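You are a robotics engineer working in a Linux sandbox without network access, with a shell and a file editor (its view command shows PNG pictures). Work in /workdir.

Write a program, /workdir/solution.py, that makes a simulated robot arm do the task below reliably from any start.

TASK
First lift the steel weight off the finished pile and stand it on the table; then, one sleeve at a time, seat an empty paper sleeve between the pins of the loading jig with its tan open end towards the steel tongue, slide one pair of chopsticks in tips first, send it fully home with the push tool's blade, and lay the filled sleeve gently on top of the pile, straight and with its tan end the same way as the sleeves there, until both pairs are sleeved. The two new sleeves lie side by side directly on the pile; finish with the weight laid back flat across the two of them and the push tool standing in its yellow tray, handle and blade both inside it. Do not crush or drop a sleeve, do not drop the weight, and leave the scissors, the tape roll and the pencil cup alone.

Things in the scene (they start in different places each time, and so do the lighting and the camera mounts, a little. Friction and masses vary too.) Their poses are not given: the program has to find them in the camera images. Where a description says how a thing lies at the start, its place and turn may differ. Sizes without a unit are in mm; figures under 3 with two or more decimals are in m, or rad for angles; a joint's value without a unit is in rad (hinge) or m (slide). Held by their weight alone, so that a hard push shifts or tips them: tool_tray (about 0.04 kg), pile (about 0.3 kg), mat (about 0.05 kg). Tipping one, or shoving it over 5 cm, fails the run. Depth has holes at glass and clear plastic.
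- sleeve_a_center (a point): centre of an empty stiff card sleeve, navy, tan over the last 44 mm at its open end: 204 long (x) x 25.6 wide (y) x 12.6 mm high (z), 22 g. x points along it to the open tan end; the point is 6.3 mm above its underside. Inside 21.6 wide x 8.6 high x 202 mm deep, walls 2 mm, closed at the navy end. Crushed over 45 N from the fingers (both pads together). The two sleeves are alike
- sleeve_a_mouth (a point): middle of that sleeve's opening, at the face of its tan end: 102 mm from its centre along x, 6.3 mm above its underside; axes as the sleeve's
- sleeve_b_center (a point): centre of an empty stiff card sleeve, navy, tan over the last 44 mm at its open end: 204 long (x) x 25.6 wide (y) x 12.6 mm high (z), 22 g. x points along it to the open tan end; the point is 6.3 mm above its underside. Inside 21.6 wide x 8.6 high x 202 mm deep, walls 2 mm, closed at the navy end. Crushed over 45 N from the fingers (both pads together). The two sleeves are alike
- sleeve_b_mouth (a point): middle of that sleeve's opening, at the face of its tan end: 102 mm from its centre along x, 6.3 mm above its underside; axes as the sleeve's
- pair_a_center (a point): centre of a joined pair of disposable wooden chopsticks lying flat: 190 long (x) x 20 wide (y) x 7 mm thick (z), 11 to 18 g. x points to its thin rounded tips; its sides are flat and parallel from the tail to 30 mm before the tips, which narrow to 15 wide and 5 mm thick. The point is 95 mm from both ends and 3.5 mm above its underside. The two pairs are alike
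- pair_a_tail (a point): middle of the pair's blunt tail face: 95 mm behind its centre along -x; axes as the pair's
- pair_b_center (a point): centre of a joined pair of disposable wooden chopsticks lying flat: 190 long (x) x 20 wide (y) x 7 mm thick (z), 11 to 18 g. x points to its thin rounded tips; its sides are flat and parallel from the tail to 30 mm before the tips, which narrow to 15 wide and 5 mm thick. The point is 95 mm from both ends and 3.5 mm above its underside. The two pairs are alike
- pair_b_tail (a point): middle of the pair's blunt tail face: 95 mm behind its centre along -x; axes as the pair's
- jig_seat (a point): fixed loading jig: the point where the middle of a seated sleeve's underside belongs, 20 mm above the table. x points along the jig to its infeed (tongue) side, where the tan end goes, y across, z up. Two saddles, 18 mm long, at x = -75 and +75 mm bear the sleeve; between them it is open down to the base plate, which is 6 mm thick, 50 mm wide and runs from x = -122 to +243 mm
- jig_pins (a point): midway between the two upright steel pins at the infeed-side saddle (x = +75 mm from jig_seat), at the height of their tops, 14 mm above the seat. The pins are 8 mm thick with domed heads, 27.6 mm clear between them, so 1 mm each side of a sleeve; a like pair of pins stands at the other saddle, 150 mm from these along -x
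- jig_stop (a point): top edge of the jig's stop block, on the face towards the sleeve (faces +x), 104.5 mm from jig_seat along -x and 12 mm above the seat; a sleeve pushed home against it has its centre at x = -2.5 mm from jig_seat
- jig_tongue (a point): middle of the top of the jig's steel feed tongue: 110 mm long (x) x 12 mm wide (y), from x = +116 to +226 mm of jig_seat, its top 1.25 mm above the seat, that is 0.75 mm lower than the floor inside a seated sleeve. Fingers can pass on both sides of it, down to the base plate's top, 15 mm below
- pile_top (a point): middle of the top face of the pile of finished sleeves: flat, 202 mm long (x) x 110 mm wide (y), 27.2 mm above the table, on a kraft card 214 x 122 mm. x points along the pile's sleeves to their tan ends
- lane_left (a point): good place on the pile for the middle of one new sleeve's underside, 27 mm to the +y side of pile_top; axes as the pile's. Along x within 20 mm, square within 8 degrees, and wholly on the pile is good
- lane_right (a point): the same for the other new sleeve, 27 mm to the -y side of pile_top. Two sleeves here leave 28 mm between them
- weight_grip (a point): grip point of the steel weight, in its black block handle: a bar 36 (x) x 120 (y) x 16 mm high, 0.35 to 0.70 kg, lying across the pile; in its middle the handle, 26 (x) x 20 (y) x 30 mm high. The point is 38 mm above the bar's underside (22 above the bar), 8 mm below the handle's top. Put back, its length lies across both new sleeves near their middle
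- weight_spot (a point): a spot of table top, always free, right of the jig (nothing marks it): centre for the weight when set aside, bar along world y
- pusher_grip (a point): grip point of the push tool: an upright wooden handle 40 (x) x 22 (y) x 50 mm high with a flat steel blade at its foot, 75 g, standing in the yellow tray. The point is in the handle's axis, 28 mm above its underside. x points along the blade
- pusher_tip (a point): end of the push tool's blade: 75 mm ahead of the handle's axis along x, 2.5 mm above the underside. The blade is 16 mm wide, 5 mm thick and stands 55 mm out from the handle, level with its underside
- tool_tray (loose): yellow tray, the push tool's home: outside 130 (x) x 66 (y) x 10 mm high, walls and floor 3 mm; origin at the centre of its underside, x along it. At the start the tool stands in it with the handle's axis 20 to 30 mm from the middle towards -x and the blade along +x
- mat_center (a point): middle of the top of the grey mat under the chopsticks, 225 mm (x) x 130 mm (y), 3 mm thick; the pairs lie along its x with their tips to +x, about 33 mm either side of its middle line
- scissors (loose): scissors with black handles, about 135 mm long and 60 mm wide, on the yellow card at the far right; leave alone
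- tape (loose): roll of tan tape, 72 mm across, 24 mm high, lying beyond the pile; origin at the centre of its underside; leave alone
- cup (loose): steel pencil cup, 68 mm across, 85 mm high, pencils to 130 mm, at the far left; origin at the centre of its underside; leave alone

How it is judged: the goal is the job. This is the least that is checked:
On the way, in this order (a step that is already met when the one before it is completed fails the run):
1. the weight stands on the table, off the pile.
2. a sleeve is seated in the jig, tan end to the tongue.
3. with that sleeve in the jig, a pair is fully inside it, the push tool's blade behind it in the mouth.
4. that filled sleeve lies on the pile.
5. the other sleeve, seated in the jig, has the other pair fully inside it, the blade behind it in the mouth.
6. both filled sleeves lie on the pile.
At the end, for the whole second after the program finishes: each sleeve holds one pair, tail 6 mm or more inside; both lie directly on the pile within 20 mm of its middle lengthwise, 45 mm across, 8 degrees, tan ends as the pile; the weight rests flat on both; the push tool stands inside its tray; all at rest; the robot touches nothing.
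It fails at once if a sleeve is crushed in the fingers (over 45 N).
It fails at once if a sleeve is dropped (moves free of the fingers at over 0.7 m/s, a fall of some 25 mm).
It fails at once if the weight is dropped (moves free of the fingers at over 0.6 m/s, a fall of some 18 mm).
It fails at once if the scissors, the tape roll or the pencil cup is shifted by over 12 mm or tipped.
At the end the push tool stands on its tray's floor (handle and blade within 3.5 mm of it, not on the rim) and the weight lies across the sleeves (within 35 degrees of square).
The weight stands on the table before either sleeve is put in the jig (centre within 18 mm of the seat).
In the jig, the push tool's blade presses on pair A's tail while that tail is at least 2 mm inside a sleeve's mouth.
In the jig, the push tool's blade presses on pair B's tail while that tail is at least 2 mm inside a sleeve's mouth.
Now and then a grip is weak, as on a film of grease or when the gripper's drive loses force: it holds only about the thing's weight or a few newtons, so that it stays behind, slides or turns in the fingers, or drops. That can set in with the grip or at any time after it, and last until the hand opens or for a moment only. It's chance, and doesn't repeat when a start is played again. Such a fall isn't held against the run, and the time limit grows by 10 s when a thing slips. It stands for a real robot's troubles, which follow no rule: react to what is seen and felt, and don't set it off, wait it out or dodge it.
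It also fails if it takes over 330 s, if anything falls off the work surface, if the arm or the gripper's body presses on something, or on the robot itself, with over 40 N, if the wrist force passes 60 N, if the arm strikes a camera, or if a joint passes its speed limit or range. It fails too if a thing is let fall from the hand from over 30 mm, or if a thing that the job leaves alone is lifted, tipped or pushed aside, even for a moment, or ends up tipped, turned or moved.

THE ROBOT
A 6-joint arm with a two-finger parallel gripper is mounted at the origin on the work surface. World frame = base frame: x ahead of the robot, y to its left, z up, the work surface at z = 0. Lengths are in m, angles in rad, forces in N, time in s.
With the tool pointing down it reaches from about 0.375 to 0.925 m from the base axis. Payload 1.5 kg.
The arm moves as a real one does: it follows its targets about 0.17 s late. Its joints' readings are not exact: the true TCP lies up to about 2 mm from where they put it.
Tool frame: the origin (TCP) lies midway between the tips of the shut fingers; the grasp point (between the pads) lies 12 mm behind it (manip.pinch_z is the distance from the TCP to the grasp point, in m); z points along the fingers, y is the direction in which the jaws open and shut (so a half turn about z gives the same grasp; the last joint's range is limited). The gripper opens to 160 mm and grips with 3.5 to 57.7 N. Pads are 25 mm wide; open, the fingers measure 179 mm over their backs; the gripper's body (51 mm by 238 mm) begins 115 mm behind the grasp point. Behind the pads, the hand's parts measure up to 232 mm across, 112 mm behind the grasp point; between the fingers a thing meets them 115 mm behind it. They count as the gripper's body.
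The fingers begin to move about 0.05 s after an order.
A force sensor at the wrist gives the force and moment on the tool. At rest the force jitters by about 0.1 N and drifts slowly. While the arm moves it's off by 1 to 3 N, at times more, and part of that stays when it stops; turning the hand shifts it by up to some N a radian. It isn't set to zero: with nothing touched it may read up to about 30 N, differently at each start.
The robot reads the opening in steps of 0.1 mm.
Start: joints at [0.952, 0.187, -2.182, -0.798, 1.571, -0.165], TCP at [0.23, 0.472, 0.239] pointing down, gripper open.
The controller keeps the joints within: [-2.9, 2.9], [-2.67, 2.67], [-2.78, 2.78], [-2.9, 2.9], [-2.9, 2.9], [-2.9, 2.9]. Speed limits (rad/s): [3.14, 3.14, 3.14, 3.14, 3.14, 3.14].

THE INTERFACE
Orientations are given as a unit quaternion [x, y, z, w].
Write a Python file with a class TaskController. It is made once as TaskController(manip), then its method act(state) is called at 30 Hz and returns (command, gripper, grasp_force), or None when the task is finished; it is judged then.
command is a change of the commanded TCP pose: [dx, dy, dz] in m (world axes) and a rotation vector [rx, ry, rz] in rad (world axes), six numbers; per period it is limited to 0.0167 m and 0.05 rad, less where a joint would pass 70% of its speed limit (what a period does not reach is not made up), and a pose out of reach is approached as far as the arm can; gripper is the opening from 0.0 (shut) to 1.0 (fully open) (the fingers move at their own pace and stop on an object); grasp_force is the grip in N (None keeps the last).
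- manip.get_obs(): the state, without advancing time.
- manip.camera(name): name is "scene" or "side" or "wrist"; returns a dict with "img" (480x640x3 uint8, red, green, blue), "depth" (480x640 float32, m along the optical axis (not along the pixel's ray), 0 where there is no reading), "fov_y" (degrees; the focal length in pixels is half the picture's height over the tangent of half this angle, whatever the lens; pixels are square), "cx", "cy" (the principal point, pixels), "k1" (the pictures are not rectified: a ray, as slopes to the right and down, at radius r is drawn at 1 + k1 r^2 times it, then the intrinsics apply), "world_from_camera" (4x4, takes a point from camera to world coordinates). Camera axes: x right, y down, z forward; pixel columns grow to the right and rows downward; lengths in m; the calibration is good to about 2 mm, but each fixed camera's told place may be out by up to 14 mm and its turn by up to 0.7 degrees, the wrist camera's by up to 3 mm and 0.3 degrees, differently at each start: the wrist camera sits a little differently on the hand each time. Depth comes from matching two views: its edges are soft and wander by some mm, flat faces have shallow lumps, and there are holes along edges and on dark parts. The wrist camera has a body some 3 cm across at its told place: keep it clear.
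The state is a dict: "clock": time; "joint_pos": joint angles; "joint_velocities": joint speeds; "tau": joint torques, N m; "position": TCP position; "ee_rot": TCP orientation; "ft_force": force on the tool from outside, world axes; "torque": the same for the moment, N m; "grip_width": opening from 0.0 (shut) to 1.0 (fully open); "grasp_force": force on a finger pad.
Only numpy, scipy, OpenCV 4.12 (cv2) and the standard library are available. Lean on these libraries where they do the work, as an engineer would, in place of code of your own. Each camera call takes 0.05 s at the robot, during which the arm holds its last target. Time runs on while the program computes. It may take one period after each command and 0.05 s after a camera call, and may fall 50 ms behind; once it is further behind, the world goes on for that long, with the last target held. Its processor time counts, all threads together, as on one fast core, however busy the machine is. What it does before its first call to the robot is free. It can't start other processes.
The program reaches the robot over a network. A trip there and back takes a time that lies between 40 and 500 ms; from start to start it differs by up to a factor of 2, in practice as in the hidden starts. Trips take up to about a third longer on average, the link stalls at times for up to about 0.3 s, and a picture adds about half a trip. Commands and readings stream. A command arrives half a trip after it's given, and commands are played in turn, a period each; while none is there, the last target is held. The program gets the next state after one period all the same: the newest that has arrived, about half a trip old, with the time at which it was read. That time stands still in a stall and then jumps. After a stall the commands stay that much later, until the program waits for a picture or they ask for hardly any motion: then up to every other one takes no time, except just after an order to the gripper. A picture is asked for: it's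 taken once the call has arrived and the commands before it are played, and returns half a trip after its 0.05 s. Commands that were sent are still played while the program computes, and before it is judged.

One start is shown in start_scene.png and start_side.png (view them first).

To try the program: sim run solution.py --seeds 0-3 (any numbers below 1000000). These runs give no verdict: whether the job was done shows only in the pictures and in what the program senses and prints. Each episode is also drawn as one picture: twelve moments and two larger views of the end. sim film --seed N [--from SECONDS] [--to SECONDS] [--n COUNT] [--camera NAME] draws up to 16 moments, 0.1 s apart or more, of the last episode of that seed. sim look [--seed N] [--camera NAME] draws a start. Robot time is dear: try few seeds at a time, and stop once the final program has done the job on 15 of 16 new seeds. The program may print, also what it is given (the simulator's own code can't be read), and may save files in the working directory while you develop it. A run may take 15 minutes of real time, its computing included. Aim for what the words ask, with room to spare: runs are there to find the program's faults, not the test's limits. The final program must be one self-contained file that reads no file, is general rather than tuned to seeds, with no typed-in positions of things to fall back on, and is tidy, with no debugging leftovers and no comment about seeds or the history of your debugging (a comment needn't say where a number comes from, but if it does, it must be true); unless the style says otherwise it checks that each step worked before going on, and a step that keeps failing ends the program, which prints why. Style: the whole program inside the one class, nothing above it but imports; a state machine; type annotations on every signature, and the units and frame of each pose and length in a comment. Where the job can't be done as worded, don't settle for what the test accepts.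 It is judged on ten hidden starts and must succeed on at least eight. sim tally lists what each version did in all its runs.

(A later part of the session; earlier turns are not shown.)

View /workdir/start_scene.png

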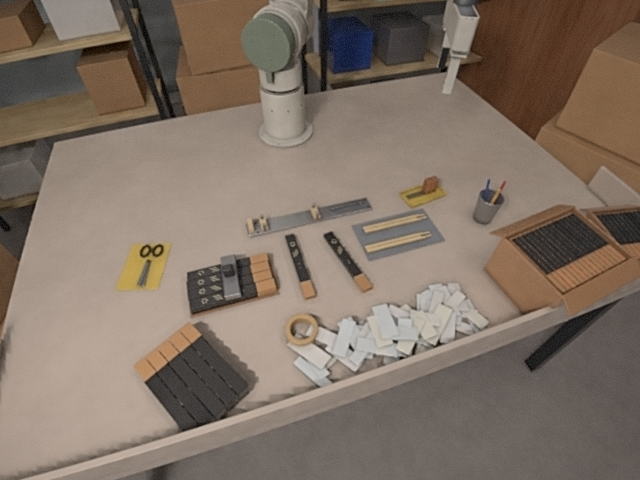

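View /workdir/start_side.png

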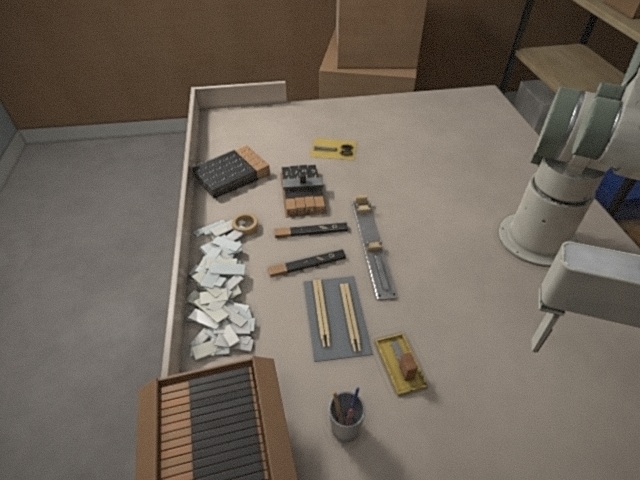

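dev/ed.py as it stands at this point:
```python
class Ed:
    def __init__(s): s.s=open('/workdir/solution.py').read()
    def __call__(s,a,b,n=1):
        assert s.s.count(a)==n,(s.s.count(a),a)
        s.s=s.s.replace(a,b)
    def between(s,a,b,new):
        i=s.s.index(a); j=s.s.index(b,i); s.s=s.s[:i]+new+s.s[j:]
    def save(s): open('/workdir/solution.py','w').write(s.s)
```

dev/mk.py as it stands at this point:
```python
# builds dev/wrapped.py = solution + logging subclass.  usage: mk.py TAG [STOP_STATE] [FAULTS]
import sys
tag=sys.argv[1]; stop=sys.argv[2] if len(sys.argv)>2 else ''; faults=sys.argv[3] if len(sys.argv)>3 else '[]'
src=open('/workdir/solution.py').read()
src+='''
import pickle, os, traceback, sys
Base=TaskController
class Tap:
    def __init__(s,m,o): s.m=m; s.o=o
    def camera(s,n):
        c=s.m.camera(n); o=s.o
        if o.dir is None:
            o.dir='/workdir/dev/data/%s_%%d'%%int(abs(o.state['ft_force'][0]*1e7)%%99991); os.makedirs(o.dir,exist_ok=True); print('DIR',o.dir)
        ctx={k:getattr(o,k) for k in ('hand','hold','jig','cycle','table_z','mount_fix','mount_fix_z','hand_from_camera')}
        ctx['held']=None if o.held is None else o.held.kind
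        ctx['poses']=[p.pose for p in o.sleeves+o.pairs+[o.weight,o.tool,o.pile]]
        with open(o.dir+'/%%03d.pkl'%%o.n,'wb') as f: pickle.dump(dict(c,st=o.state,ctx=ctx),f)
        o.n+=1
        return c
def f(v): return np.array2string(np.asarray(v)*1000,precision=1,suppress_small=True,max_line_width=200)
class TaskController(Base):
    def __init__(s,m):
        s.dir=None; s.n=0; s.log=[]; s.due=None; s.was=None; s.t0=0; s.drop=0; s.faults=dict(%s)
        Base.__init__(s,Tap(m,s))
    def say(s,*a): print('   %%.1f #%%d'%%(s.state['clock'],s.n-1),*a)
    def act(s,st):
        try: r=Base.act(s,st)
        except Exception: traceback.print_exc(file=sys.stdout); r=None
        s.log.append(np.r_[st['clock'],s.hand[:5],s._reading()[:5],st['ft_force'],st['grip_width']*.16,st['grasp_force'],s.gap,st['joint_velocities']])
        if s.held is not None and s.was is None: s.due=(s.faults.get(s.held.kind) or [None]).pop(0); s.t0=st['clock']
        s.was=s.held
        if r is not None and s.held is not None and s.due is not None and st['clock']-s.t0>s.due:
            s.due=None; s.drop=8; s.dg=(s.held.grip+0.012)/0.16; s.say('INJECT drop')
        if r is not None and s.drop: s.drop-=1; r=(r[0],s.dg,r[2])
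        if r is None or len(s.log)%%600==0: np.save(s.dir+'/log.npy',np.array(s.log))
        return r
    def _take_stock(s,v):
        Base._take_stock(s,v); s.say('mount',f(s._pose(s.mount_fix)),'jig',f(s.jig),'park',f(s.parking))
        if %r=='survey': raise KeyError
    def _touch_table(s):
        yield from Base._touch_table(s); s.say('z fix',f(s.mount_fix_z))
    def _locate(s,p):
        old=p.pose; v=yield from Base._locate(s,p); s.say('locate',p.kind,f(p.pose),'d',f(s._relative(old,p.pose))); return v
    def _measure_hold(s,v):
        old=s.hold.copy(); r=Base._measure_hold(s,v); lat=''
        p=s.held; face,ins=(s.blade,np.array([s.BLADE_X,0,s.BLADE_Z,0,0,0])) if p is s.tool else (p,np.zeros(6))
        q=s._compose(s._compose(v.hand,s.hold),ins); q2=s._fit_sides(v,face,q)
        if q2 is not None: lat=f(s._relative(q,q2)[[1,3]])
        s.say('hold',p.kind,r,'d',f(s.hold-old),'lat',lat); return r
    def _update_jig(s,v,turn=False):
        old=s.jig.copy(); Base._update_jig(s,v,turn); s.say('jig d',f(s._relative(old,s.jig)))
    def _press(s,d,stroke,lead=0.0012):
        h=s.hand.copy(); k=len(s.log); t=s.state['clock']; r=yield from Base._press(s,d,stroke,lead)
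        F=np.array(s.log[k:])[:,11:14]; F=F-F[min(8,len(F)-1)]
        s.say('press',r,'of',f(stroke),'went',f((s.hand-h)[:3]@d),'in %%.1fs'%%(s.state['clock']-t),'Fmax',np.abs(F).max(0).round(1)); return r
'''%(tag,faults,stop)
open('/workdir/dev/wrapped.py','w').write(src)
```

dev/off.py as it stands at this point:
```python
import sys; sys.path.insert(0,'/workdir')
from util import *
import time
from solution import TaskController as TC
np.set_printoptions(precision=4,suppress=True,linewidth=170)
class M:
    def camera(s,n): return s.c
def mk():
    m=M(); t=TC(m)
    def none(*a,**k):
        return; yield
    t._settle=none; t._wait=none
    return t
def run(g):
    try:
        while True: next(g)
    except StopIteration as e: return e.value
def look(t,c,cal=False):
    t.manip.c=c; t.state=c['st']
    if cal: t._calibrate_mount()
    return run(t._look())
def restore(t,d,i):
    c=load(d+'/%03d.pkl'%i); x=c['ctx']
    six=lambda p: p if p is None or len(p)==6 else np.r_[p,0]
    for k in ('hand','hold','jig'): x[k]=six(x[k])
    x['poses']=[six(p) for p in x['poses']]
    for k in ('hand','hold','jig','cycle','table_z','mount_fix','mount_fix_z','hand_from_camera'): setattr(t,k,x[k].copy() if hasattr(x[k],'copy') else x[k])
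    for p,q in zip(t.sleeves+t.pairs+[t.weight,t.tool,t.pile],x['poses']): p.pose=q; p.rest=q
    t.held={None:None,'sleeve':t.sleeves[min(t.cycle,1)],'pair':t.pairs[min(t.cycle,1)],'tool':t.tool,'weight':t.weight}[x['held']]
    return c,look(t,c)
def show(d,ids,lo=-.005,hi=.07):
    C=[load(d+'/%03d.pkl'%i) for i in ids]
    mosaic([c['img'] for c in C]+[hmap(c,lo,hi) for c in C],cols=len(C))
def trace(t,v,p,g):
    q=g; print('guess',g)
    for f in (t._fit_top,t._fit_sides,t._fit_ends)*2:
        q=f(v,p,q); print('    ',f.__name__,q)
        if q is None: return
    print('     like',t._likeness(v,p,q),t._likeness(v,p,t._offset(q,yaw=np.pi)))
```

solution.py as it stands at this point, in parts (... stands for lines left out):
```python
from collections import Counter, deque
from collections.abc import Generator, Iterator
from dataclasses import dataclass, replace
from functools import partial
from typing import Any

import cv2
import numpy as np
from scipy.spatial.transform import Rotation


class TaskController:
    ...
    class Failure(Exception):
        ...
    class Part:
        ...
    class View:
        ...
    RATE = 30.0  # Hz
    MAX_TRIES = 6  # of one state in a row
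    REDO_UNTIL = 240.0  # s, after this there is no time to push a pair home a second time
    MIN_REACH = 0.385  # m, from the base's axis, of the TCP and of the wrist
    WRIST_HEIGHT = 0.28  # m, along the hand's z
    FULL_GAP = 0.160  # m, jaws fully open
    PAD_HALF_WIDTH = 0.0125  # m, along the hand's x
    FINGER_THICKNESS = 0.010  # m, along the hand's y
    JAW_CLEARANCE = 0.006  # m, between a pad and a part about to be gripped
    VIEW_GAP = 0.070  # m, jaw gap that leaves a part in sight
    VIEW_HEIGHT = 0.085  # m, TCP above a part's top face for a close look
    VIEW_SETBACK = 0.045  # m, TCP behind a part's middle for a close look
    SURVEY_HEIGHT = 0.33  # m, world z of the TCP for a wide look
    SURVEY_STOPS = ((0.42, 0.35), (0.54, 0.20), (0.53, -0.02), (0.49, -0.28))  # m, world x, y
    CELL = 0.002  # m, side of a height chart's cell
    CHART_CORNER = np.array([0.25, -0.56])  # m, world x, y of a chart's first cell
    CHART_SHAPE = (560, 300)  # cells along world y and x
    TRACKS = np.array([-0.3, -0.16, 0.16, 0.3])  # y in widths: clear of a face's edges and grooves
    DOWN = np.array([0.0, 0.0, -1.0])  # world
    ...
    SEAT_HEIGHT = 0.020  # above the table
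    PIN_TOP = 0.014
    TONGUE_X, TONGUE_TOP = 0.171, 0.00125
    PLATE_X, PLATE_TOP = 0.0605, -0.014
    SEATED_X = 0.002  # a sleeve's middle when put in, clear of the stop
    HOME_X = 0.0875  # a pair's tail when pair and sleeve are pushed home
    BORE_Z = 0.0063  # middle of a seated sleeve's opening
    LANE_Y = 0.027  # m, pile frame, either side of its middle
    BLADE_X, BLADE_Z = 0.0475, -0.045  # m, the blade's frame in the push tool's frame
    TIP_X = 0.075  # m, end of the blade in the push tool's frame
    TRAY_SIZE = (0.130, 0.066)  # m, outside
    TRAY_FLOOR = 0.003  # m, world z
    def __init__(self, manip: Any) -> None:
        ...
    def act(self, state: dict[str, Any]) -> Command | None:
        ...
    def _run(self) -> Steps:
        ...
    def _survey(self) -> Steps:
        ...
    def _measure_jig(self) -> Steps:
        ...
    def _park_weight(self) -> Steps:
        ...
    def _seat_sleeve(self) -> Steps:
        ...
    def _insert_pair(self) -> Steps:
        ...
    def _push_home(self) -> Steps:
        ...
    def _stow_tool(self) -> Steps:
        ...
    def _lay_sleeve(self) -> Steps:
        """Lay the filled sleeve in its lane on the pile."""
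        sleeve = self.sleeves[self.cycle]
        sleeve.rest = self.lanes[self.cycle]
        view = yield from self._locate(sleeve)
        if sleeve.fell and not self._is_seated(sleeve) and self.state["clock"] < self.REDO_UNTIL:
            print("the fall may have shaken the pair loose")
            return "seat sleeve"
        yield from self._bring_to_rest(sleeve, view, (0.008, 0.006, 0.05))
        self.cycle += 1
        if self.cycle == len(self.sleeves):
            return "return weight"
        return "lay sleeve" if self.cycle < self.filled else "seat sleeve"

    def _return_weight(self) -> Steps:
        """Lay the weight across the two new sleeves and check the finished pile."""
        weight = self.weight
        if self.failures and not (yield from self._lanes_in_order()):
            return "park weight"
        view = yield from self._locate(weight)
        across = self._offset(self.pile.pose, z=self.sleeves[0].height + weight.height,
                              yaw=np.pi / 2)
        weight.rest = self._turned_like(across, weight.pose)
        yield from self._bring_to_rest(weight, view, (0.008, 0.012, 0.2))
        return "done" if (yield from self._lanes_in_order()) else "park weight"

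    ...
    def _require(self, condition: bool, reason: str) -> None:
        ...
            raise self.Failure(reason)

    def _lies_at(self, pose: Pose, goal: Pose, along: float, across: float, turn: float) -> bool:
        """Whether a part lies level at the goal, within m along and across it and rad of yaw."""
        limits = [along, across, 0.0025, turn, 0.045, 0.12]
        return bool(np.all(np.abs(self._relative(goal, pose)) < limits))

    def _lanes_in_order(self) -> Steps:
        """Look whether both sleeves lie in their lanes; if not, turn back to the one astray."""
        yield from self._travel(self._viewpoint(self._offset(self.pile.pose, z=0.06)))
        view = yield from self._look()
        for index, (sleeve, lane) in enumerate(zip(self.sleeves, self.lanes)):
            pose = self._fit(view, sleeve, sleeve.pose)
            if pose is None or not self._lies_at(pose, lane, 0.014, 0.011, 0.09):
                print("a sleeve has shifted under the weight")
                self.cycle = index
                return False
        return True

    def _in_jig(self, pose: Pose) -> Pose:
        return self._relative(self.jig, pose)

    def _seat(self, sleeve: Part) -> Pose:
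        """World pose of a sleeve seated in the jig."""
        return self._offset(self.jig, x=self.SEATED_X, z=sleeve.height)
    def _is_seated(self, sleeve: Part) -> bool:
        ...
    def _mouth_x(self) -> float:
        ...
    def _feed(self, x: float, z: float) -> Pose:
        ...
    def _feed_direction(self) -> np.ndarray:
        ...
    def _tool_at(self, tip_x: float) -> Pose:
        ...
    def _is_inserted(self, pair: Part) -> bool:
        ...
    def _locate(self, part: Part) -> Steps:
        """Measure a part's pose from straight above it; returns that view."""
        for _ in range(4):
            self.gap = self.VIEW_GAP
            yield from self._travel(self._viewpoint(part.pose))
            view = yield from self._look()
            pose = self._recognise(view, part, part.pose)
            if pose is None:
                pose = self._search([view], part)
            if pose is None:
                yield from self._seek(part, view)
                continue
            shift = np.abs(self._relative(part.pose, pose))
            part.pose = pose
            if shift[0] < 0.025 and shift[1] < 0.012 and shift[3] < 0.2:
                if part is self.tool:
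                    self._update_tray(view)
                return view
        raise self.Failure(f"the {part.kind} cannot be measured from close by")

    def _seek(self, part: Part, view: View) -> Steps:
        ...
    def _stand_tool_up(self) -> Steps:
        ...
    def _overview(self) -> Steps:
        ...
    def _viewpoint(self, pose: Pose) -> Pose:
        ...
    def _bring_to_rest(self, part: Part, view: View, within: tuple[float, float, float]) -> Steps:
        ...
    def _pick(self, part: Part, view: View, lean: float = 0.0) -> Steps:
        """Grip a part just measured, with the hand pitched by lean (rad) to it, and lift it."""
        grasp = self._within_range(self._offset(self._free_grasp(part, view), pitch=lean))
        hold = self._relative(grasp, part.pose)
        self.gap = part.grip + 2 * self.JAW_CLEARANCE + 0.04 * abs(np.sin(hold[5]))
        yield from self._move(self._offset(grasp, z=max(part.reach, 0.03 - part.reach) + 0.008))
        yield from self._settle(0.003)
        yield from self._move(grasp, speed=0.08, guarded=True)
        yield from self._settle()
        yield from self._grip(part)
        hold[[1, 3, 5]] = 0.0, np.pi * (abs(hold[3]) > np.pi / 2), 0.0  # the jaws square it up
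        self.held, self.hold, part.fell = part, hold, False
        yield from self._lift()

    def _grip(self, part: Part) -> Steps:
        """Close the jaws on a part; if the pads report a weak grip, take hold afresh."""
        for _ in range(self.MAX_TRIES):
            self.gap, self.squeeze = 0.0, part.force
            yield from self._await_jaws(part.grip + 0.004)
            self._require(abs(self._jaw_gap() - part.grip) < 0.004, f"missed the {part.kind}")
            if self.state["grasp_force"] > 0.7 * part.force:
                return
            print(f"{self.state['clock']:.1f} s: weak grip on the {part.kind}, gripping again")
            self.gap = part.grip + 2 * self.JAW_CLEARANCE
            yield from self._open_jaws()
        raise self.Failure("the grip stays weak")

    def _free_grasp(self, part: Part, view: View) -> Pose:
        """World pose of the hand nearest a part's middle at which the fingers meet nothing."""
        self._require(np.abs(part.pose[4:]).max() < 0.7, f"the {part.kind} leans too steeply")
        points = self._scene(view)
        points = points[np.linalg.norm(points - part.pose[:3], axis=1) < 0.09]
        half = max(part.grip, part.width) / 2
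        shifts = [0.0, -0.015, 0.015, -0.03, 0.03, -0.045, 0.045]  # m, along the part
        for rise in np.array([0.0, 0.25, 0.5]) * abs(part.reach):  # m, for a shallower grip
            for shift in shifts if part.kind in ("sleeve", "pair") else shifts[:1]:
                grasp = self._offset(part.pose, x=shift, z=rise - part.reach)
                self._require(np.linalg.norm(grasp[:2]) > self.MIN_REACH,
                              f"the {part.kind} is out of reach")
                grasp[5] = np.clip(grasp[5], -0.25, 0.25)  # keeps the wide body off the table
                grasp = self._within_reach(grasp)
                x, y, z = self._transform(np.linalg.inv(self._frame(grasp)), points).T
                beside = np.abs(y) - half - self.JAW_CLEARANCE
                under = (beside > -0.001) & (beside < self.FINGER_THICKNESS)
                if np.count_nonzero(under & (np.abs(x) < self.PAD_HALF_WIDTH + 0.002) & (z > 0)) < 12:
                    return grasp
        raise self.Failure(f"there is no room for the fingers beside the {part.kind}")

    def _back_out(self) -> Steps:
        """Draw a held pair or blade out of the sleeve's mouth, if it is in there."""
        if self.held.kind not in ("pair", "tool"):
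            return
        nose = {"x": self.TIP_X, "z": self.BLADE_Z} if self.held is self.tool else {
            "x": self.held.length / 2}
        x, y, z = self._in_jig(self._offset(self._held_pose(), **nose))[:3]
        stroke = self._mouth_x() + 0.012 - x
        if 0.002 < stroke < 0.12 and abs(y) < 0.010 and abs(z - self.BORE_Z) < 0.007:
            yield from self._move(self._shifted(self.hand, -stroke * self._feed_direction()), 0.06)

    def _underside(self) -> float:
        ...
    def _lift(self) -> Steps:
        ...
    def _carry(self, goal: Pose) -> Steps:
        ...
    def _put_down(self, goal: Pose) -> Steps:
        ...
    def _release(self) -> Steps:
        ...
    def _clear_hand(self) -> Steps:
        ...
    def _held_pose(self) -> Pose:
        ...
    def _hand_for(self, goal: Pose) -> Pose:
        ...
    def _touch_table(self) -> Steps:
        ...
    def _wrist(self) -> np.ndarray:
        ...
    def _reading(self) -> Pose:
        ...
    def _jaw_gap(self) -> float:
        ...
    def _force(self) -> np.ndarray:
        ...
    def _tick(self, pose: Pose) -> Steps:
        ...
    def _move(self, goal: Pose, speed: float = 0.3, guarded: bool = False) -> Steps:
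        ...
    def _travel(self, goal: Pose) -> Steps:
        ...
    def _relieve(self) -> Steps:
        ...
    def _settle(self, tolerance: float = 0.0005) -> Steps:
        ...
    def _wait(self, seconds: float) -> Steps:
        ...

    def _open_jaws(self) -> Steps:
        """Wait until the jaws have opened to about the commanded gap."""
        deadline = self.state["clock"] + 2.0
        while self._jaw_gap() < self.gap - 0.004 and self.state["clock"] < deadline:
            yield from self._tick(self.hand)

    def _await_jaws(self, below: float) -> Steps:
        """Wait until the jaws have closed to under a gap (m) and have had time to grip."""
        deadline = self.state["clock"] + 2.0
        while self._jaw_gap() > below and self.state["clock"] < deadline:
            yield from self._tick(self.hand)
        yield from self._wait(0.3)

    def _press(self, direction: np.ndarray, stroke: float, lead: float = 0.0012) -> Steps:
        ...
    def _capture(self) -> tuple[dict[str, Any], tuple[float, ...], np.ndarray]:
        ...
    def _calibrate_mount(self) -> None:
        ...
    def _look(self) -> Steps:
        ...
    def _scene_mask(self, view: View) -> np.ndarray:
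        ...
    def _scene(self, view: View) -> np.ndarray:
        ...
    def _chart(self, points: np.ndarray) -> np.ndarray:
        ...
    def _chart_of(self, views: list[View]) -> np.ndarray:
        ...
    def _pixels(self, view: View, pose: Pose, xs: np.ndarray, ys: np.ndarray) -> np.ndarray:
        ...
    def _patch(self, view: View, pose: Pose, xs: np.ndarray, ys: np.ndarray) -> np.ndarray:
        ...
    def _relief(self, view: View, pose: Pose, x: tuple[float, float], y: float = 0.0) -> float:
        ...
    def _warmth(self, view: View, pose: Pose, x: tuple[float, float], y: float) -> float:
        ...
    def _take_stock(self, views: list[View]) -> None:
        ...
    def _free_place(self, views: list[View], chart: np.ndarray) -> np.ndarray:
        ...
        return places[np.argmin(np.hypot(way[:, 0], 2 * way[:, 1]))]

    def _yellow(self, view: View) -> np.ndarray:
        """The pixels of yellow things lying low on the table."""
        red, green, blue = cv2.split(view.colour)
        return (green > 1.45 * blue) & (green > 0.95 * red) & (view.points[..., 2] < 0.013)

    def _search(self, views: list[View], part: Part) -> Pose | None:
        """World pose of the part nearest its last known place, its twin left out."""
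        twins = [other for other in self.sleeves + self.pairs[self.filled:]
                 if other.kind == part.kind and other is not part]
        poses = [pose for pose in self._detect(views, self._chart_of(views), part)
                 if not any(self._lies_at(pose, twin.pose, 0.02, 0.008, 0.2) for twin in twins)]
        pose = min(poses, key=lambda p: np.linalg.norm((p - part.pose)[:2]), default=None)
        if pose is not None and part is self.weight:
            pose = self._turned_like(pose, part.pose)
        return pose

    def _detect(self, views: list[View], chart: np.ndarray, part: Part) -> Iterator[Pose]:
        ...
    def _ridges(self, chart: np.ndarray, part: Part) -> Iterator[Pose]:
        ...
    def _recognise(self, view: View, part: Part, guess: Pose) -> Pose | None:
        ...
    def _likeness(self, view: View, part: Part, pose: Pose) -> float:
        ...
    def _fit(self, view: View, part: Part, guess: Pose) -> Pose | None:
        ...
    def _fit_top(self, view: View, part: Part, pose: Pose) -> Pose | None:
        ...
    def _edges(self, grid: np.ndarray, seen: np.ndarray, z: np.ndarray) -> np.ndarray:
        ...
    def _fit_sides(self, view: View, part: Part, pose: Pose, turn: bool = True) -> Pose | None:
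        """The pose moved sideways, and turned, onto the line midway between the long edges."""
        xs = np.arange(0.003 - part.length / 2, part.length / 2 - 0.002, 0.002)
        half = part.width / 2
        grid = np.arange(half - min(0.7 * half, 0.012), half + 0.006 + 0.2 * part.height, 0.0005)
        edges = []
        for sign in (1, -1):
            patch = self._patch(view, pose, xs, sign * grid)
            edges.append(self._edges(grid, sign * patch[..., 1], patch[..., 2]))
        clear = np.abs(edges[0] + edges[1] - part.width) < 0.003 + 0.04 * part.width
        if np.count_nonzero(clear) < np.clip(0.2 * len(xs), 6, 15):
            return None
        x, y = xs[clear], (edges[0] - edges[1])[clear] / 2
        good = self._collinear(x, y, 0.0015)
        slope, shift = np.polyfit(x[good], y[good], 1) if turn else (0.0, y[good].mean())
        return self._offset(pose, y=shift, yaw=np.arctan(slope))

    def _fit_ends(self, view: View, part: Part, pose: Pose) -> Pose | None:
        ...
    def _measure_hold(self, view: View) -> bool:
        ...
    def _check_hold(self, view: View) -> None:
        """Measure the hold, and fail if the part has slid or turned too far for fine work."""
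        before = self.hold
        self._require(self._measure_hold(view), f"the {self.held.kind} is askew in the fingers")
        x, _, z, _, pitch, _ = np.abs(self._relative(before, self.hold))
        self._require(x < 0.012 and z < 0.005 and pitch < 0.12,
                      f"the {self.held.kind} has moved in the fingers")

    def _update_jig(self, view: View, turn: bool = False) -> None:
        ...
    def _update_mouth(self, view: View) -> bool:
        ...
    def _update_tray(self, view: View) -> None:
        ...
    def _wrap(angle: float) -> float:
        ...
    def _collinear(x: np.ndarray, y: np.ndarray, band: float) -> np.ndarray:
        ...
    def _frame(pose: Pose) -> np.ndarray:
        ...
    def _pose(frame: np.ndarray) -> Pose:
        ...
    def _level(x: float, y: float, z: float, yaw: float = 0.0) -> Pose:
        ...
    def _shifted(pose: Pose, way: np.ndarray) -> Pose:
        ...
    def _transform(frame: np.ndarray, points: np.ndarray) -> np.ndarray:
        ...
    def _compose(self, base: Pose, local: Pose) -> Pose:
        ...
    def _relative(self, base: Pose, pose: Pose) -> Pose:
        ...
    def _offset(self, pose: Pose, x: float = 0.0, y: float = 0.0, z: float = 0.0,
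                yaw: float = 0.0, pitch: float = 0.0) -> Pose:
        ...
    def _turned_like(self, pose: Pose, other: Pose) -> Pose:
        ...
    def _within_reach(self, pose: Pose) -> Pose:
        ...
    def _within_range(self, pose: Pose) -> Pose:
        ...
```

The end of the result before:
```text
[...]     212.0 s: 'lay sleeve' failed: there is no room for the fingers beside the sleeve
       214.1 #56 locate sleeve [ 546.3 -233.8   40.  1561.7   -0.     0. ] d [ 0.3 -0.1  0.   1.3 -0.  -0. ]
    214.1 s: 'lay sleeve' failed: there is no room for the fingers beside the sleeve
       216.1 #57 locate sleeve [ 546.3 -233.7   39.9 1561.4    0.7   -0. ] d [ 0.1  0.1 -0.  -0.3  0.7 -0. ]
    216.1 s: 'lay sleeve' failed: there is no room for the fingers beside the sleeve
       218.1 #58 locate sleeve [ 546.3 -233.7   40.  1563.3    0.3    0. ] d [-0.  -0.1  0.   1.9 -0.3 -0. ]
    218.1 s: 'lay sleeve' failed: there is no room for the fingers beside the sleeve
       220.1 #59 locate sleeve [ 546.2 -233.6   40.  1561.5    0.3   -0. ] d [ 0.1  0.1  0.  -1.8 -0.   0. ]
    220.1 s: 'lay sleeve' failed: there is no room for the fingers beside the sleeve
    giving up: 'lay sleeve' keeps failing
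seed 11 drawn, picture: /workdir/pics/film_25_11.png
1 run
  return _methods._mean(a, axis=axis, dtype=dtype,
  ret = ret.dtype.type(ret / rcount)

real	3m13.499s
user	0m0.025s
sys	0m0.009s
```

```bash
cd /workdir/dev; python3 - <<'E'
from ed import Ed
e=Ed()
e.between('''    def _lanes_in_order(''','''    def _in_jig(''','''    def _pile_in_order(self) -> Steps:
        """Look whether both sleeves lie straight on the pile; if not, turn back to the stray."""
        yield from self._travel(self._viewpoint(self._offset(self.pile.pose, z=0.06)))
        view = yield from self._look()
        for index, sleeve in enumerate(self.sleeves):
            pose = self._find(view, sleeve)
            middle = self._offset(self.pile.pose, z=sleeve.height)
            if pose is None or not self._lies_at(pose, middle, 0.014, 0.038, 0.10):
                print("a sleeve has shifted under the weight")
                self.cycle = index
                return False
            sleeve.pose = pose
        return True

''')
e("self._lanes_in_order()","self._pile_in_order()",2)
e('''        across = self._offset(self.pile.pose, z=self.sleeves[0].height + weight.height,
                              yaw=np.pi / 2)
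''','''        x, y = np.mean([sleeve.pose[:2] for sleeve in self.sleeves], axis=0)
        across = self._level(x, y, self.lanes[0][2] + weight.height, self.pile.pose[3] + np.pi / 2)
''')
e('''            pose = self._recognise(view, part, part.pose)
            if pose is None:
                pose = self._search([view], part)
            if pose is None:
''','''            pose = self._find(view, part)
            if pose is None:
''')
e('''    def _search(''','''    def _find(self, view: View, part: Part) -> Pose | None:
        """World pose of a part, at its last known place or else anywhere in the view."""
        pose = self._recognise(view, part, part.pose)
        return self._search([view], part) if pose is None else pose

    def _search(''')
e('''        grasp = self._within_range(self._offset(self._free_grasp(part, view), pitch=lean))
''','''        grasp, clearance = self._free_grasp(part, view)
        grasp = self._within_range(self._offset(grasp, pitch=lean))
''')
e("self.gap = part.grip + 2 * self.JAW_CLEARANCE + 0.04 * abs(np.sin(hold[5]))","self.gap = part.grip + 2 * clearance + 0.04 * abs(np.sin(hold[5]))")
e.between('''    def _grip(''','''    def _back_out(''','''    def _grip(self, part: Part) -> Steps:
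        """Close the jaws on a part; if the pads report a weak grip, take hold afresh."""
        opened = self.gap
        for _ in range(self.MAX_TRIES):
            self.gap, self.squeeze = 0.0, part.force
            yield from self._close_jaws(part.grip + 0.004)
            self._require(abs(self._jaw_gap() - part.grip) < 0.004, f"missed the {part.kind}")
            if self.state["grasp_force"] > 0.7 * part.force:
                return
            print(f"{self.state['clock']:.1f} s: weak grip on the {part.kind}, gripping again")
            self.gap = opened
            yield from self._open_jaws()
        raise self.Failure("the grip stays weak")

    def _free_grasp(self, part: Part, view: View) -> tuple[Pose, float]:
        """World pose of the hand, and jaw clearance (m), at which the fingers meet nothing."""
        self._require(np.abs(part.pose[4:]).max() < 0.8, f"the {part.kind} leans too steeply")
        self._require(np.linalg.norm(part.pose[:2]) > self.MIN_REACH,
                      f"the {part.kind} is out of reach")
        points = self._scene(view)
        points = points[np.linalg.norm(points - part.pose[:3], axis=1) < 0.11]
        rises = np.array([0.0, 0.25, 0.5]) * abs(part.reach)  # m, for a shallower grip
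        shifts = [0.0]  # m, along the part
        if part.kind in ("sleeve", "pair"):
            shifts = sorted(np.arange(-5, 6) * 0.015, key=abs)
        for shift, clearance, rise in product(shifts, (self.JAW_CLEARANCE, 0.003), rises):
            grasp = self._offset(part.pose, x=shift, z=rise - part.reach)
            grasp[5] = np.clip(grasp[5], -0.25, 0.25)  # keeps the wide body off the table
            grasp = self._within_reach(grasp)
            x, y, z = self._transform(np.linalg.inv(self._frame(grasp)), points).T
            beside = np.abs(y) - max(part.grip, part.width) / 2
            under = (beside > 0.005) & (beside < clearance + self.FINGER_THICKNESS)
            if np.count_nonzero(under & (np.abs(x) < self.PAD_HALF_WIDTH + 0.002) & (z > 0)) < 12:
                return grasp, clearance
        raise self.Failure(f"there is no room for the fingers beside the {part.kind}")

''')
e("def _await_jaws(","def _close_jaws(")
e("self._jaw_gap() < self.gap - 0.004 and","self._jaw_gap() < self.gap - 0.002 and")
e("from typing import","from itertools import product\nfrom typing import")
e('''        before = self.hold
        self._require(self._measure_hold(view), f"the {self.held.kind} is askew in the fingers")
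''','''        before, square = self.hold, abs(self._jaw_gap() - self.held.grip) < 0.0012
        self._require(self._measure_hold(view) and square,
                      f"the {self.held.kind} is askew in the fingers")
''')
e('''        good = self._collinear(x, y, 0.0015)
''','''        good = self._collinear(x, y, 0.0015)
        if not good.any():
            return None
''')
e.save()
E
python3 -W error a6.py f g h 2>&1 | tail -12; python3 -c "
from off import *
t=mk();c,v=restore(t,'h_39102',54);p=t.sleeves[1];p.pose=t._find(v,p);print(p.pose)
try: print(t._free_grasp(p,v))
except Exception as e: print(e)
c,v=restore(t,'h_39102',48);print([t._find(v,p) for p in t.sleeves])
"
cd ..; python3 dev/mk.py i '' "dict(weight=[None,1.25])"
python3 - <<'E'
s=open('/workdir/dev/wrapped.py').read()
s+='''    def _push_home(s):
        if getattr(s,'tip',0)<=s.cycle:
            s.tip=s.cycle+1; sg=1 if s.cycle else -1
            v=yield from s._locate(s.tool); yield from s._pick(s.tool,v); s.due=None
            g=s._offset(s.tool.rest,x=0.0,y=-0.10,z=-0.003)
            yield from s._put_down(g); s.gap=0
            yield from s._move(s._offset(g,y=-sg*0.035,z=0.035)); yield from s._wait(0.4)
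            yield from s._move(s._offset(g,y=-sg*0.035,z=-0.008)); yield from s._move(s._offset(g,y=sg*0.015,z=-0.005),0.06)
            yield from s._wait(0.5); yield from s._release(); s.say('TOPPLED on purpose')
        return (yield from Base._push_home(s))
'''
open('/workdir/dev/wrapped.py','w').write(s)
E
time sim run dev/wrapped.py --seeds 11 > dev/out_i.txt; grep -v 'jig d\|hold.*True' dev/out_i.txt | sed -n "1,3p;/push home/,\$p"
```

```text
  File "/workdir/solution.py", line 607, in _force
    return np.mean(self.forces, axis=0)
           ~~~~~~~^^^^^^^^^^^^^^^^^^^^^
    return _methods._mean(a, axis=axis, dtype=dtype,
           ~~~~~~~~~~~~~~^^^^^^^^^^^^^^^^^^^^^^^^^^^
                          out=out, **kwargs)
                          ^^^^^^^^^^^^^^^^^^
    warnings.warn("Mean of empty slice.", RuntimeWarning, stacklevel=2)
    ~~~~~~~~~~~~~^^^^^^^^^^^^^^^^^^^^^^^^^^^^^^^^^^^^^^^^^^^^^^^^^^^^^^
RuntimeWarning: Mean of empty slice.
[ 0.5463 -0.2336  0.0399  1.5618  0.0006  0.    ]
there is no room for the fingers beside the sleeve
[array([ 0.5767, -0.2397,  0.0399,  1.5159, -0.0001, -0.    ]), array([ 0.5462, -0.2338,  0.04  ,  1.5571,  0.0018, -0.    ])]
seed 11: ran (268.42 s, 2.08 s of it while the program computed)
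  peaks (forces smoothed over 0.04 s; joint_speed as a share of its limit): {'wrist_N': 19.45, 'joint_speed': 0.52}
  printed:
    52.4 s: next is 'push home'
       54.1 #16 locate tool [  410.7   296.1    53.1 -1541.2    -0.1     0. ] d [ 0.4  0.   0.2  7.  -0.1  0. ]
       61.0 #17 press True of 5.5 went 3.7 in 2.0s Fmax [ 1.8  1.7 11.8]
       65.2 #17 TOPPLED on purpose
       67.3 #19 locate tool [  264.2   280.9    50.1 -1465.5     4.2    -0. ] d [  0.8 -43.5  -0.2   0.3   4.2  -0. ]
       79.7 #21 press True of 27.9 went 24.7 in 4.6s Fmax [0.6 5.8 1.1]
    pair pushed 12.3 mm into the sleeve
    80.5 s: next is 'stow tool'
       85.0 #23 press True of 5.5 went 3.6 in 1.9s Fmax [1.2 1.  9.1]
       86.9 #24 locate tool [  407.1   295.6    53.2 -1465.2     5.1    -0. ] d [-0.4  0.9 -0.2 -0.3  5.1 -0. ]
    86.9 s: next is 'lay sleeve'
       90.3 #25 locate sleeve [ 429.2  -71.8   32.7 1498.3   -0.3    0. ] d [ 1.7  0.6  0.1  0.3 -0.3  0. ]
       97.6 #26 press True of 5.5 went 3.9 in 2.0s Fmax [1.5 1.  7.8]
       99.4 #27 locate sleeve [ 575.1 -239.4   39.9 1485.2   -0.3    0. ] d [-0.1 -0.6 -0.   1.1 -0.3  0. ]
    99.4 s: next is 'seat sleeve'
       101.7 #28 locate sleeve [620.8  -2.3  12.6  25.   -0.1   0. ] d [ 0.2 -0.2  0.  -1.3 -0.1  0. ]
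       108.6 #29 press False of 16.5 went 16.5 in 1.7s Fmax [0.9 0.6 2.5]
       110.4 #30 locate sleeve [ 430.1  -66.7   32.7 1492.7    0.8   -0. ] d [ 0.7  0.2 -0.4 -5.2  0.8 -0. ]
    110.4 s: next is 'insert pair'
       112.5 #31 locate pair [ 602.1  220.3   10.  1619.4    0.9    0. ] d [ 1.9  0.6  0.5 -3.1  0.9  0. ]
       122.8 #32 press False of 83.7 went 83.7 in 3.5s Fmax [0.9 1.1 1.7]
       124.6 #33 locate pair [  439.2    53.6    29.  -1639.2    -6.8     0. ] d [-1.2  0.1 -1.1  4.5 -6.8  0. ]
    124.6 s: next is 'push home'
       126.4 #34 locate tool [  407.1   295.7    53.1 -1470.4     6.8     0. ] d [-0.1 -0.  -0.  -5.1  1.7  0. ]
       133.4 #35 press True of 5.6 went 3.8 in 2.0s Fmax [ 2.1  1.4 11.8]
       137.7 #35 TOPPLED on purpose
       139.7 #37 locate tool [  349.4   290.5    50.2 -1469.4     6.     -0. ] d [-0.  41.6 -0.1 -1.2  6.  -0. ]
       152.1 #39 press True of 28.4 went 25.4 in 5.1s Fmax [0.5 5.9 1.3]
    pair pushed 13.2 mm into the sleeve
    153.0 s: next is 'stow tool'
       158.0 #41 press True of 5.6 went 3.9 in 2.0s Fmax [ 2.4  1.6 10.3]
       160.1 #42 locate tool [  407.6   297.4    53.2 -1447.4     3.9     0. ] d [-0.3  0.8 -0.   8.8  3.9  0. ]
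    160.1 s: next is 'lay sleeve'
       163.7 #43 locate sleeve [ 429.   -71.9   32.7 1498.9   -0.3    0. ] d [ 1.2  0.8  0.1  1.  -0.3  0. ]
       170.9 #44 press True of 5.5 went 3.9 in 2.0s Fmax [1.6 1.2 7.9]
       172.7 #45 locate sleeve [ 521.2 -234.8   39.9 1485.7    0.1    0. ] d [-0.2 -0.6 -0.   1.6  0.1  0. ]
    172.7 s: next is 'return weight'
       174.9 #46 locate weight [ 407.5 -270.5   16.   -80.9    0.2    0. ] d [ 0.1  0.1 -0.1  5.7  0.3  0. ]
       178.4 #46 INJECT drop
    178.9 s: 'return weight' failed: the weight slipped out of the fingers
    a sleeve has shifted under the weight
    182.2 s: next is 'park weight'
       185.6 #49 locate weight [ 443.  -257.6   31.1  -77.4 -257.8   -0.1] d [ -72.7  -18.9   -4.9    6.4 -257.8   -0.1]
       192.8 #50 press True of 5.5 went 3.8 in 2.0s Fmax [ 1.7  1.3 12.5]
       194.3 #51 locate weight [ 406.6 -270.5   16.   -81.4    0.8    0. ] d [ 0.7 -0.5 -0.1 -4.   0.8  0. ]
    194.3 s: next is 'lay sleeve'
    205.6 s: 'lay sleeve' failed: the sleeve is nowhere to be seen
    217.9 s: 'lay sleeve' failed: the sleeve is nowhere to be seen
    230.0 s: 'lay sleeve' failed: the sleeve is nowhere to be seen
    242.3 s: 'lay sleeve' failed: the sleeve is nowhere to be seen
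    254.3 s: 'lay sleeve' failed: the sleeve is nowhere to be seen
    266.8 s: 'lay sleeve' failed: the sleeve is nowhere to be seen
    giving up: 'lay sleeve' keeps failing
seed 11 drawn, picture: /workdir/pics/film_26_11.png
1 run
numpy/_core/fromnumeric.py:3860: RuntimeWarning: Mean of empty slice.
  return _methods._mean(a, axis=axis, dtype=dtype,
numpy/_core/_methods.py:144: RuntimeWarning: invalid value encountered in scalar divide
  ret = ret.dtype.type(ret / rcount)

real	4m41.667s
user	0m0.028s
sys	0m0.005s
```

```bash
cd /workdir/dev; python3 - <<'E'
from ed import Ed
e=Ed()
e('''        pose = self._recognise(view, part, part.pose)
        return self._search([view], part) if pose is None else pose
''','''        pose = self._recognise(view, part, part.pose)
        if pose is None and part in self.sleeves and self.filled == len(self.sleeves):
            pose = self._find_beside_twin(view, part)
        return self._search([view], part) if pose is None else pose

    def _find_beside_twin(self, view: View, sleeve: Part) -> Pose | None:
        """World pose of one of two sleeves on the pile from its outer edge: they may touch."""
        top = self._offset(self.pile.pose, z=sleeve.height)
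        side = np.sign(self._relative(top, self.lanes[self.sleeves.index(sleeve)])[1])
        xs, inwards = np.arange(-0.08, 0.081, 0.004), np.arange(0.07, -0.07, -0.001)
        level = np.abs(self._patch(view, top, xs, side * inwards)[..., 2]) < 0.004
        both = level.sum(axis=1) * 0.001 > 1.7 * sleeve.width
        x, y = xs[both], side * (inwards[np.argmax(level[both], axis=1)] - sleeve.width / 2)
        good = self._collinear(x, y, 0.002)
        if np.count_nonzero(good) < 12:
            return None
        slope, shift = np.polyfit(x[good], y[good], 1)
        return self._fit_ends(view, sleeve, self._offset(top, y=shift, yaw=np.arctan(slope)))
''')
e('''            middle = self._offset(self.pile.pose, z=sleeve.height)
            if pose is None or not self._lies_at(pose, middle, 0.014, 0.038, 0.10):
''','''            if pose is None or not self._lies_on_pile(pose):
''')
e('''    def _pile_in_order(''','''    def _lies_on_pile(self, pose: Pose) -> bool:
        """Whether a sleeve at this pose lies straight and wholly on the pile."""
        middle = self._offset(self.pile.pose, z=self.sleeves[0].height)
        return self._lies_at(pose, middle, 0.014, 0.038, 0.10)

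    def _pile_in_order(''')
e('''        yield from self._bring_to_rest(sleeve, view, (0.008, 0.006, 0.05))
''','''        if self.filled < len(self.sleeves) or not self._lies_on_pile(sleeve.pose):
            yield from self._bring_to_rest(sleeve, view, (0.008, 0.006, 0.05))
''')
e.save()
s=open('off.py').read().replace("    t._settle=none","    t.forces.append(np.zeros(3)); t._settle=none");open('off.py','w').write(s)
E
python3 -c "
from off import *
t=mk()
for i in (47,52,53):
  c,v=restore(t,'i_39102',i);t.filled=2;t.lanes=[t._offset(t.pile.pose,y=y,z=.0126) for y in(-.027,.027)]
  P=[t._find(v,p) for p in t.sleeves];print([(t._relative(t.pile.pose,p)*1000).round(1) if p is not None else None for p in P])
"
cd ..; python3 dev/mk.py j '' "dict(weight=[None,1.25])"
python3 - <<'E'
s=open('/workdir/dev/wrapped.py').read()
s+='''    def _push_home(s):
        if getattr(s,'tip',0)<=s.cycle:
            s.tip=s.cycle+1; sg=1 if s.cycle else -1
            v=yield from s._locate(s.tool); yield from s._pick(s.tool,v); s.due=None
            g=s._offset(s.tool.rest,x=0.0,y=0.0,z=0.0); g[:2]=(0.40,0.40) if sg<0 else (0.36,0.40); g[2]=0.06
            yield from s._move(s._hand_for(s._shifted(g,-0.05*s.DOWN))); g[5]=0.85
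            if sg>0: g[3]+=np.pi*0.9
            g[3]+=0.5
            yield from s._move(s._hand_for(s._shifted(g,-0.05*s.DOWN))); yield from s._move(s._hand_for(s._shifted(g,-0.01*s.DOWN)),0.05)
            yield from s._settle(); s.tool.pose=s._level(*s._held_pose()[:2],0.05,g[3]); s.held=None; s.gap=0.08; yield from s._wait(0.6)
            yield from s._move(s._shifted(s.hand,-0.05*s.DOWN)); s.say('TOPPLED on purpose')
        return (yield from Base._push_home(s))
'''
open('/workdir/dev/wrapped.py','w').write(s)
E
time sim run dev/wrapped.py --seeds 11 > dev/out_j.txt; grep -v 'jig d\|hold.*True' dev/out_j.txt | sed -n "1,3p;/push home/,\$p"
```

```text
[array([ -0.1, -30. ,  12.7,  46.4,  -0.2,  -0. ]), array([ 3.8, -1.4, 12.6, 76.8,  0. ,  0. ])]
[array([  0.3, -30.4,  12.7,  51.7,  -0.6,  -0. ]), array([ 4. , -1. , 12.6, 76.3,  0. ,  0. ])]
[array([ -0.2, -30.5,  12.7,  55.2,  -0.4,  -0. ]), array([ 3.2, -1.3, 12.6, 69.3,  0. ,  0. ])]
seed 11: ran (256.97 s, 1.32 s of it while the program computed)
  peaks (forces smoothed over 0.04 s; joint_speed as a share of its limit): {'wrist_N': 37.25, 'joint_speed': 0.56}
  printed:
    52.2 s: next is 'push home'
       53.9 #16 locate tool [  410.8   295.7    53.1 -1541.4     1.1    -0. ] d [ 0.8  0.   0.2  6.8  1.1 -0. ]
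       62.1 #16 TOPPLED on purpose
    the tool has toppled
       67.3 #18 locate toppled tool [452.4 443.8  22.1 725.6   3.9  -0. ] d [ 0.6  0.3  0.  24.9  3.1 -0. ]
       76.5 #19 press True of 5.6 went 3.9 in 2.0s Fmax [1.3 0.5 8.3]
       78.3 #20 locate toppled tool [ 622.9  -72.5   22.1 1145.9   -3.3   -0. ] d [ 0.7 -1.  -0.  -0.6 -3.3 -0. ]
       89.4 #20 press True of 11. went 6.3 in 3.0s Fmax [1.2 1.1 6.7]
       93.2 #22 locate tool [ 627.6  -62.7   50.1 -421.8    1.7    0.1] d [509.5 -81.3   0.1 537.    1.7   0.1]
       106.2 #24 press True of 27.7 went 24.4 in 4.5s Fmax [0.6 5.7 1.2]
    pair pushed 12.5 mm into the sleeve
    107.1 s: next is 'stow tool'
       111.7 #26 press True of 5.5 went 3.7 in 2.0s Fmax [ 1.9  1.  10.2]
       113.6 #27 locate tool [  407.1   297.1    53.1 -1458.1    -2.     -0. ] d [-0.4  0.8 -0.2  0.8 -2.  -0. ]
    113.6 s: next is 'lay sleeve'
       117.0 #28 locate sleeve [ 429.8  -71.7   32.7 1500.1   -0.4    0. ] d [ 1.8  0.3  0.1  0.4 -0.4  0. ]
       124.3 #29 press True of 5.5 went 3.9 in 2.1s Fmax [1.1 1.4 7.4]
       126.1 #30 locate sleeve [ 574.9 -239.7   39.9 1484.2   -0.2    0. ] d [-0.5 -0.5 -0.   0.1 -0.2  0. ]
    126.1 s: next is 'seat sleeve'
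       128.3 #31 locate sleeve [620.7  -2.2  12.6  21.9   0.3  -0. ] d [ 0.1 -0.1  0.  -4.4  0.3 -0. ]
       135.2 #32 press False of 16.5 went 16.5 in 1.7s Fmax [0.7 0.4 2.8]
       137.1 #33 locate sleeve [ 430.1  -67.5   32.7 1497.7    0.6   -0. ] d [ 0.1  0.2 -0.4 -2.   0.6 -0. ]
    137.1 s: next is 'insert pair'
       139.2 #34 locate pair [ 602.1  220.3   10.  1621.     0.6    0. ] d [ 1.9  0.6  0.5 -1.6  0.6  0. ]
       149.9 #35 press False of 83.7 went 83.7 in 3.6s Fmax [1.  1.2 1.5]
       151.7 #36 locate pair [  438.8    51.4    29.  -1639.5    -6.9     0. ] d [ 0.1 -0.  -1.1  2.4 -6.9  0. ]
    151.7 s: next is 'push home'
       153.5 #37 locate tool [  407.    297.2    53.1 -1479.4     1.6    -0. ] d [ -0.1  -0.1   0.1 -21.3   3.6  -0. ]
       163.2 #37 TOPPLED on purpose
    the tool has toppled
       168.1 #39 locate toppled tool [  302.2   378.5    22.  -2765.8     5.4     0. ] d [-0.1  0.6 -0.  10.2  3.9  0. ]
    170.3 s: weak grip on the toppled tool, gripping again
       178.2 #40 press True of 5.5 went 3.9 in 2.1s Fmax [1.6 1.  8.1]
       182.2 #41 locate toppled tool [ 622.6  -72.8   22.  1131.9   -0.2    0. ] d [  0.3  -0.8  -0.1 -14.6  -0.2   0. ]
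    185.8 s: weak grip on the toppled tool, gripping again
       194.2 #41 press True of 11. went 6.5 in 3.2s Fmax [1.5 0.9 6.9]
       198.1 #43 locate tool [ 627.3  -62.6   50.  -425.9    5.3   -0. ] d [ -519.6  -124.6     0.  -2285.3     5.3    -0. ]
       211.6 #45 press True of 27.6 went 24.3 in 4.9s Fmax [0.8 5.9 1.2]
    pair pushed 12.6 mm into the sleeve
    212.4 s: next is 'stow tool'
       217.1 #47 press True of 5.6 went 3.9 in 2.0s Fmax [ 2.1  0.9 10.2]
       219.0 #48 locate tool [  407.3   295.9    53.2 -1465.6     1.8     0. ] d [-0.1  0.8 -0.   2.5  1.8  0. ]
    219.0 s: next is 'lay sleeve'
       222.4 #49 locate sleeve [ 429.5  -72.    32.7 1501.7    0.7    0. ] d [1.1 0.4 0.1 2.  0.7 0. ]
       229.5 #50 press True of 5.5 went 3.8 in 2.0s Fmax [1.7 1.4 8.2]
       231.3 #51 locate sleeve [ 521.1 -234.9   39.9 1484.2    0.8   -0. ] d [-0.3 -0.5 -0.1  0.1  0.8 -0. ]
    231.3 s: next is 'return weight'
       233.5 #52 locate weight [ 406.5 -270.5   16.   -83.1    0.4   -0. ] d [-0.2  0.  -0.1  2.7  0.3 -0. ]
       237.1 #52 INJECT drop
    237.6 s: 'return weight' failed: the weight slipped out of the fingers
       244.1 #55 locate weight [ 443.  -257.7   31.1  -81.8 -257.7    0. ] d [ -73.8  -19.4   -4.9    2.5 -257.7    0. ]
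       251.9 #56 press True of 5.5 went 3.8 in 2.1s Fmax [ 1.9  0.9 11.2]
       253.5 #57 locate weight [ 563.6 -236.9   56.   -83.7    0.7    0. ] d [ 0.5 -0.4 -0.   3.   0.7  0. ]
    255.5 s: next is 'done'
seed 11 drawn, picture: /workdir/pics/film_27_11.png
1 run

real	3m43.797s
user	0m0.023s
sys	0m0.008s
```

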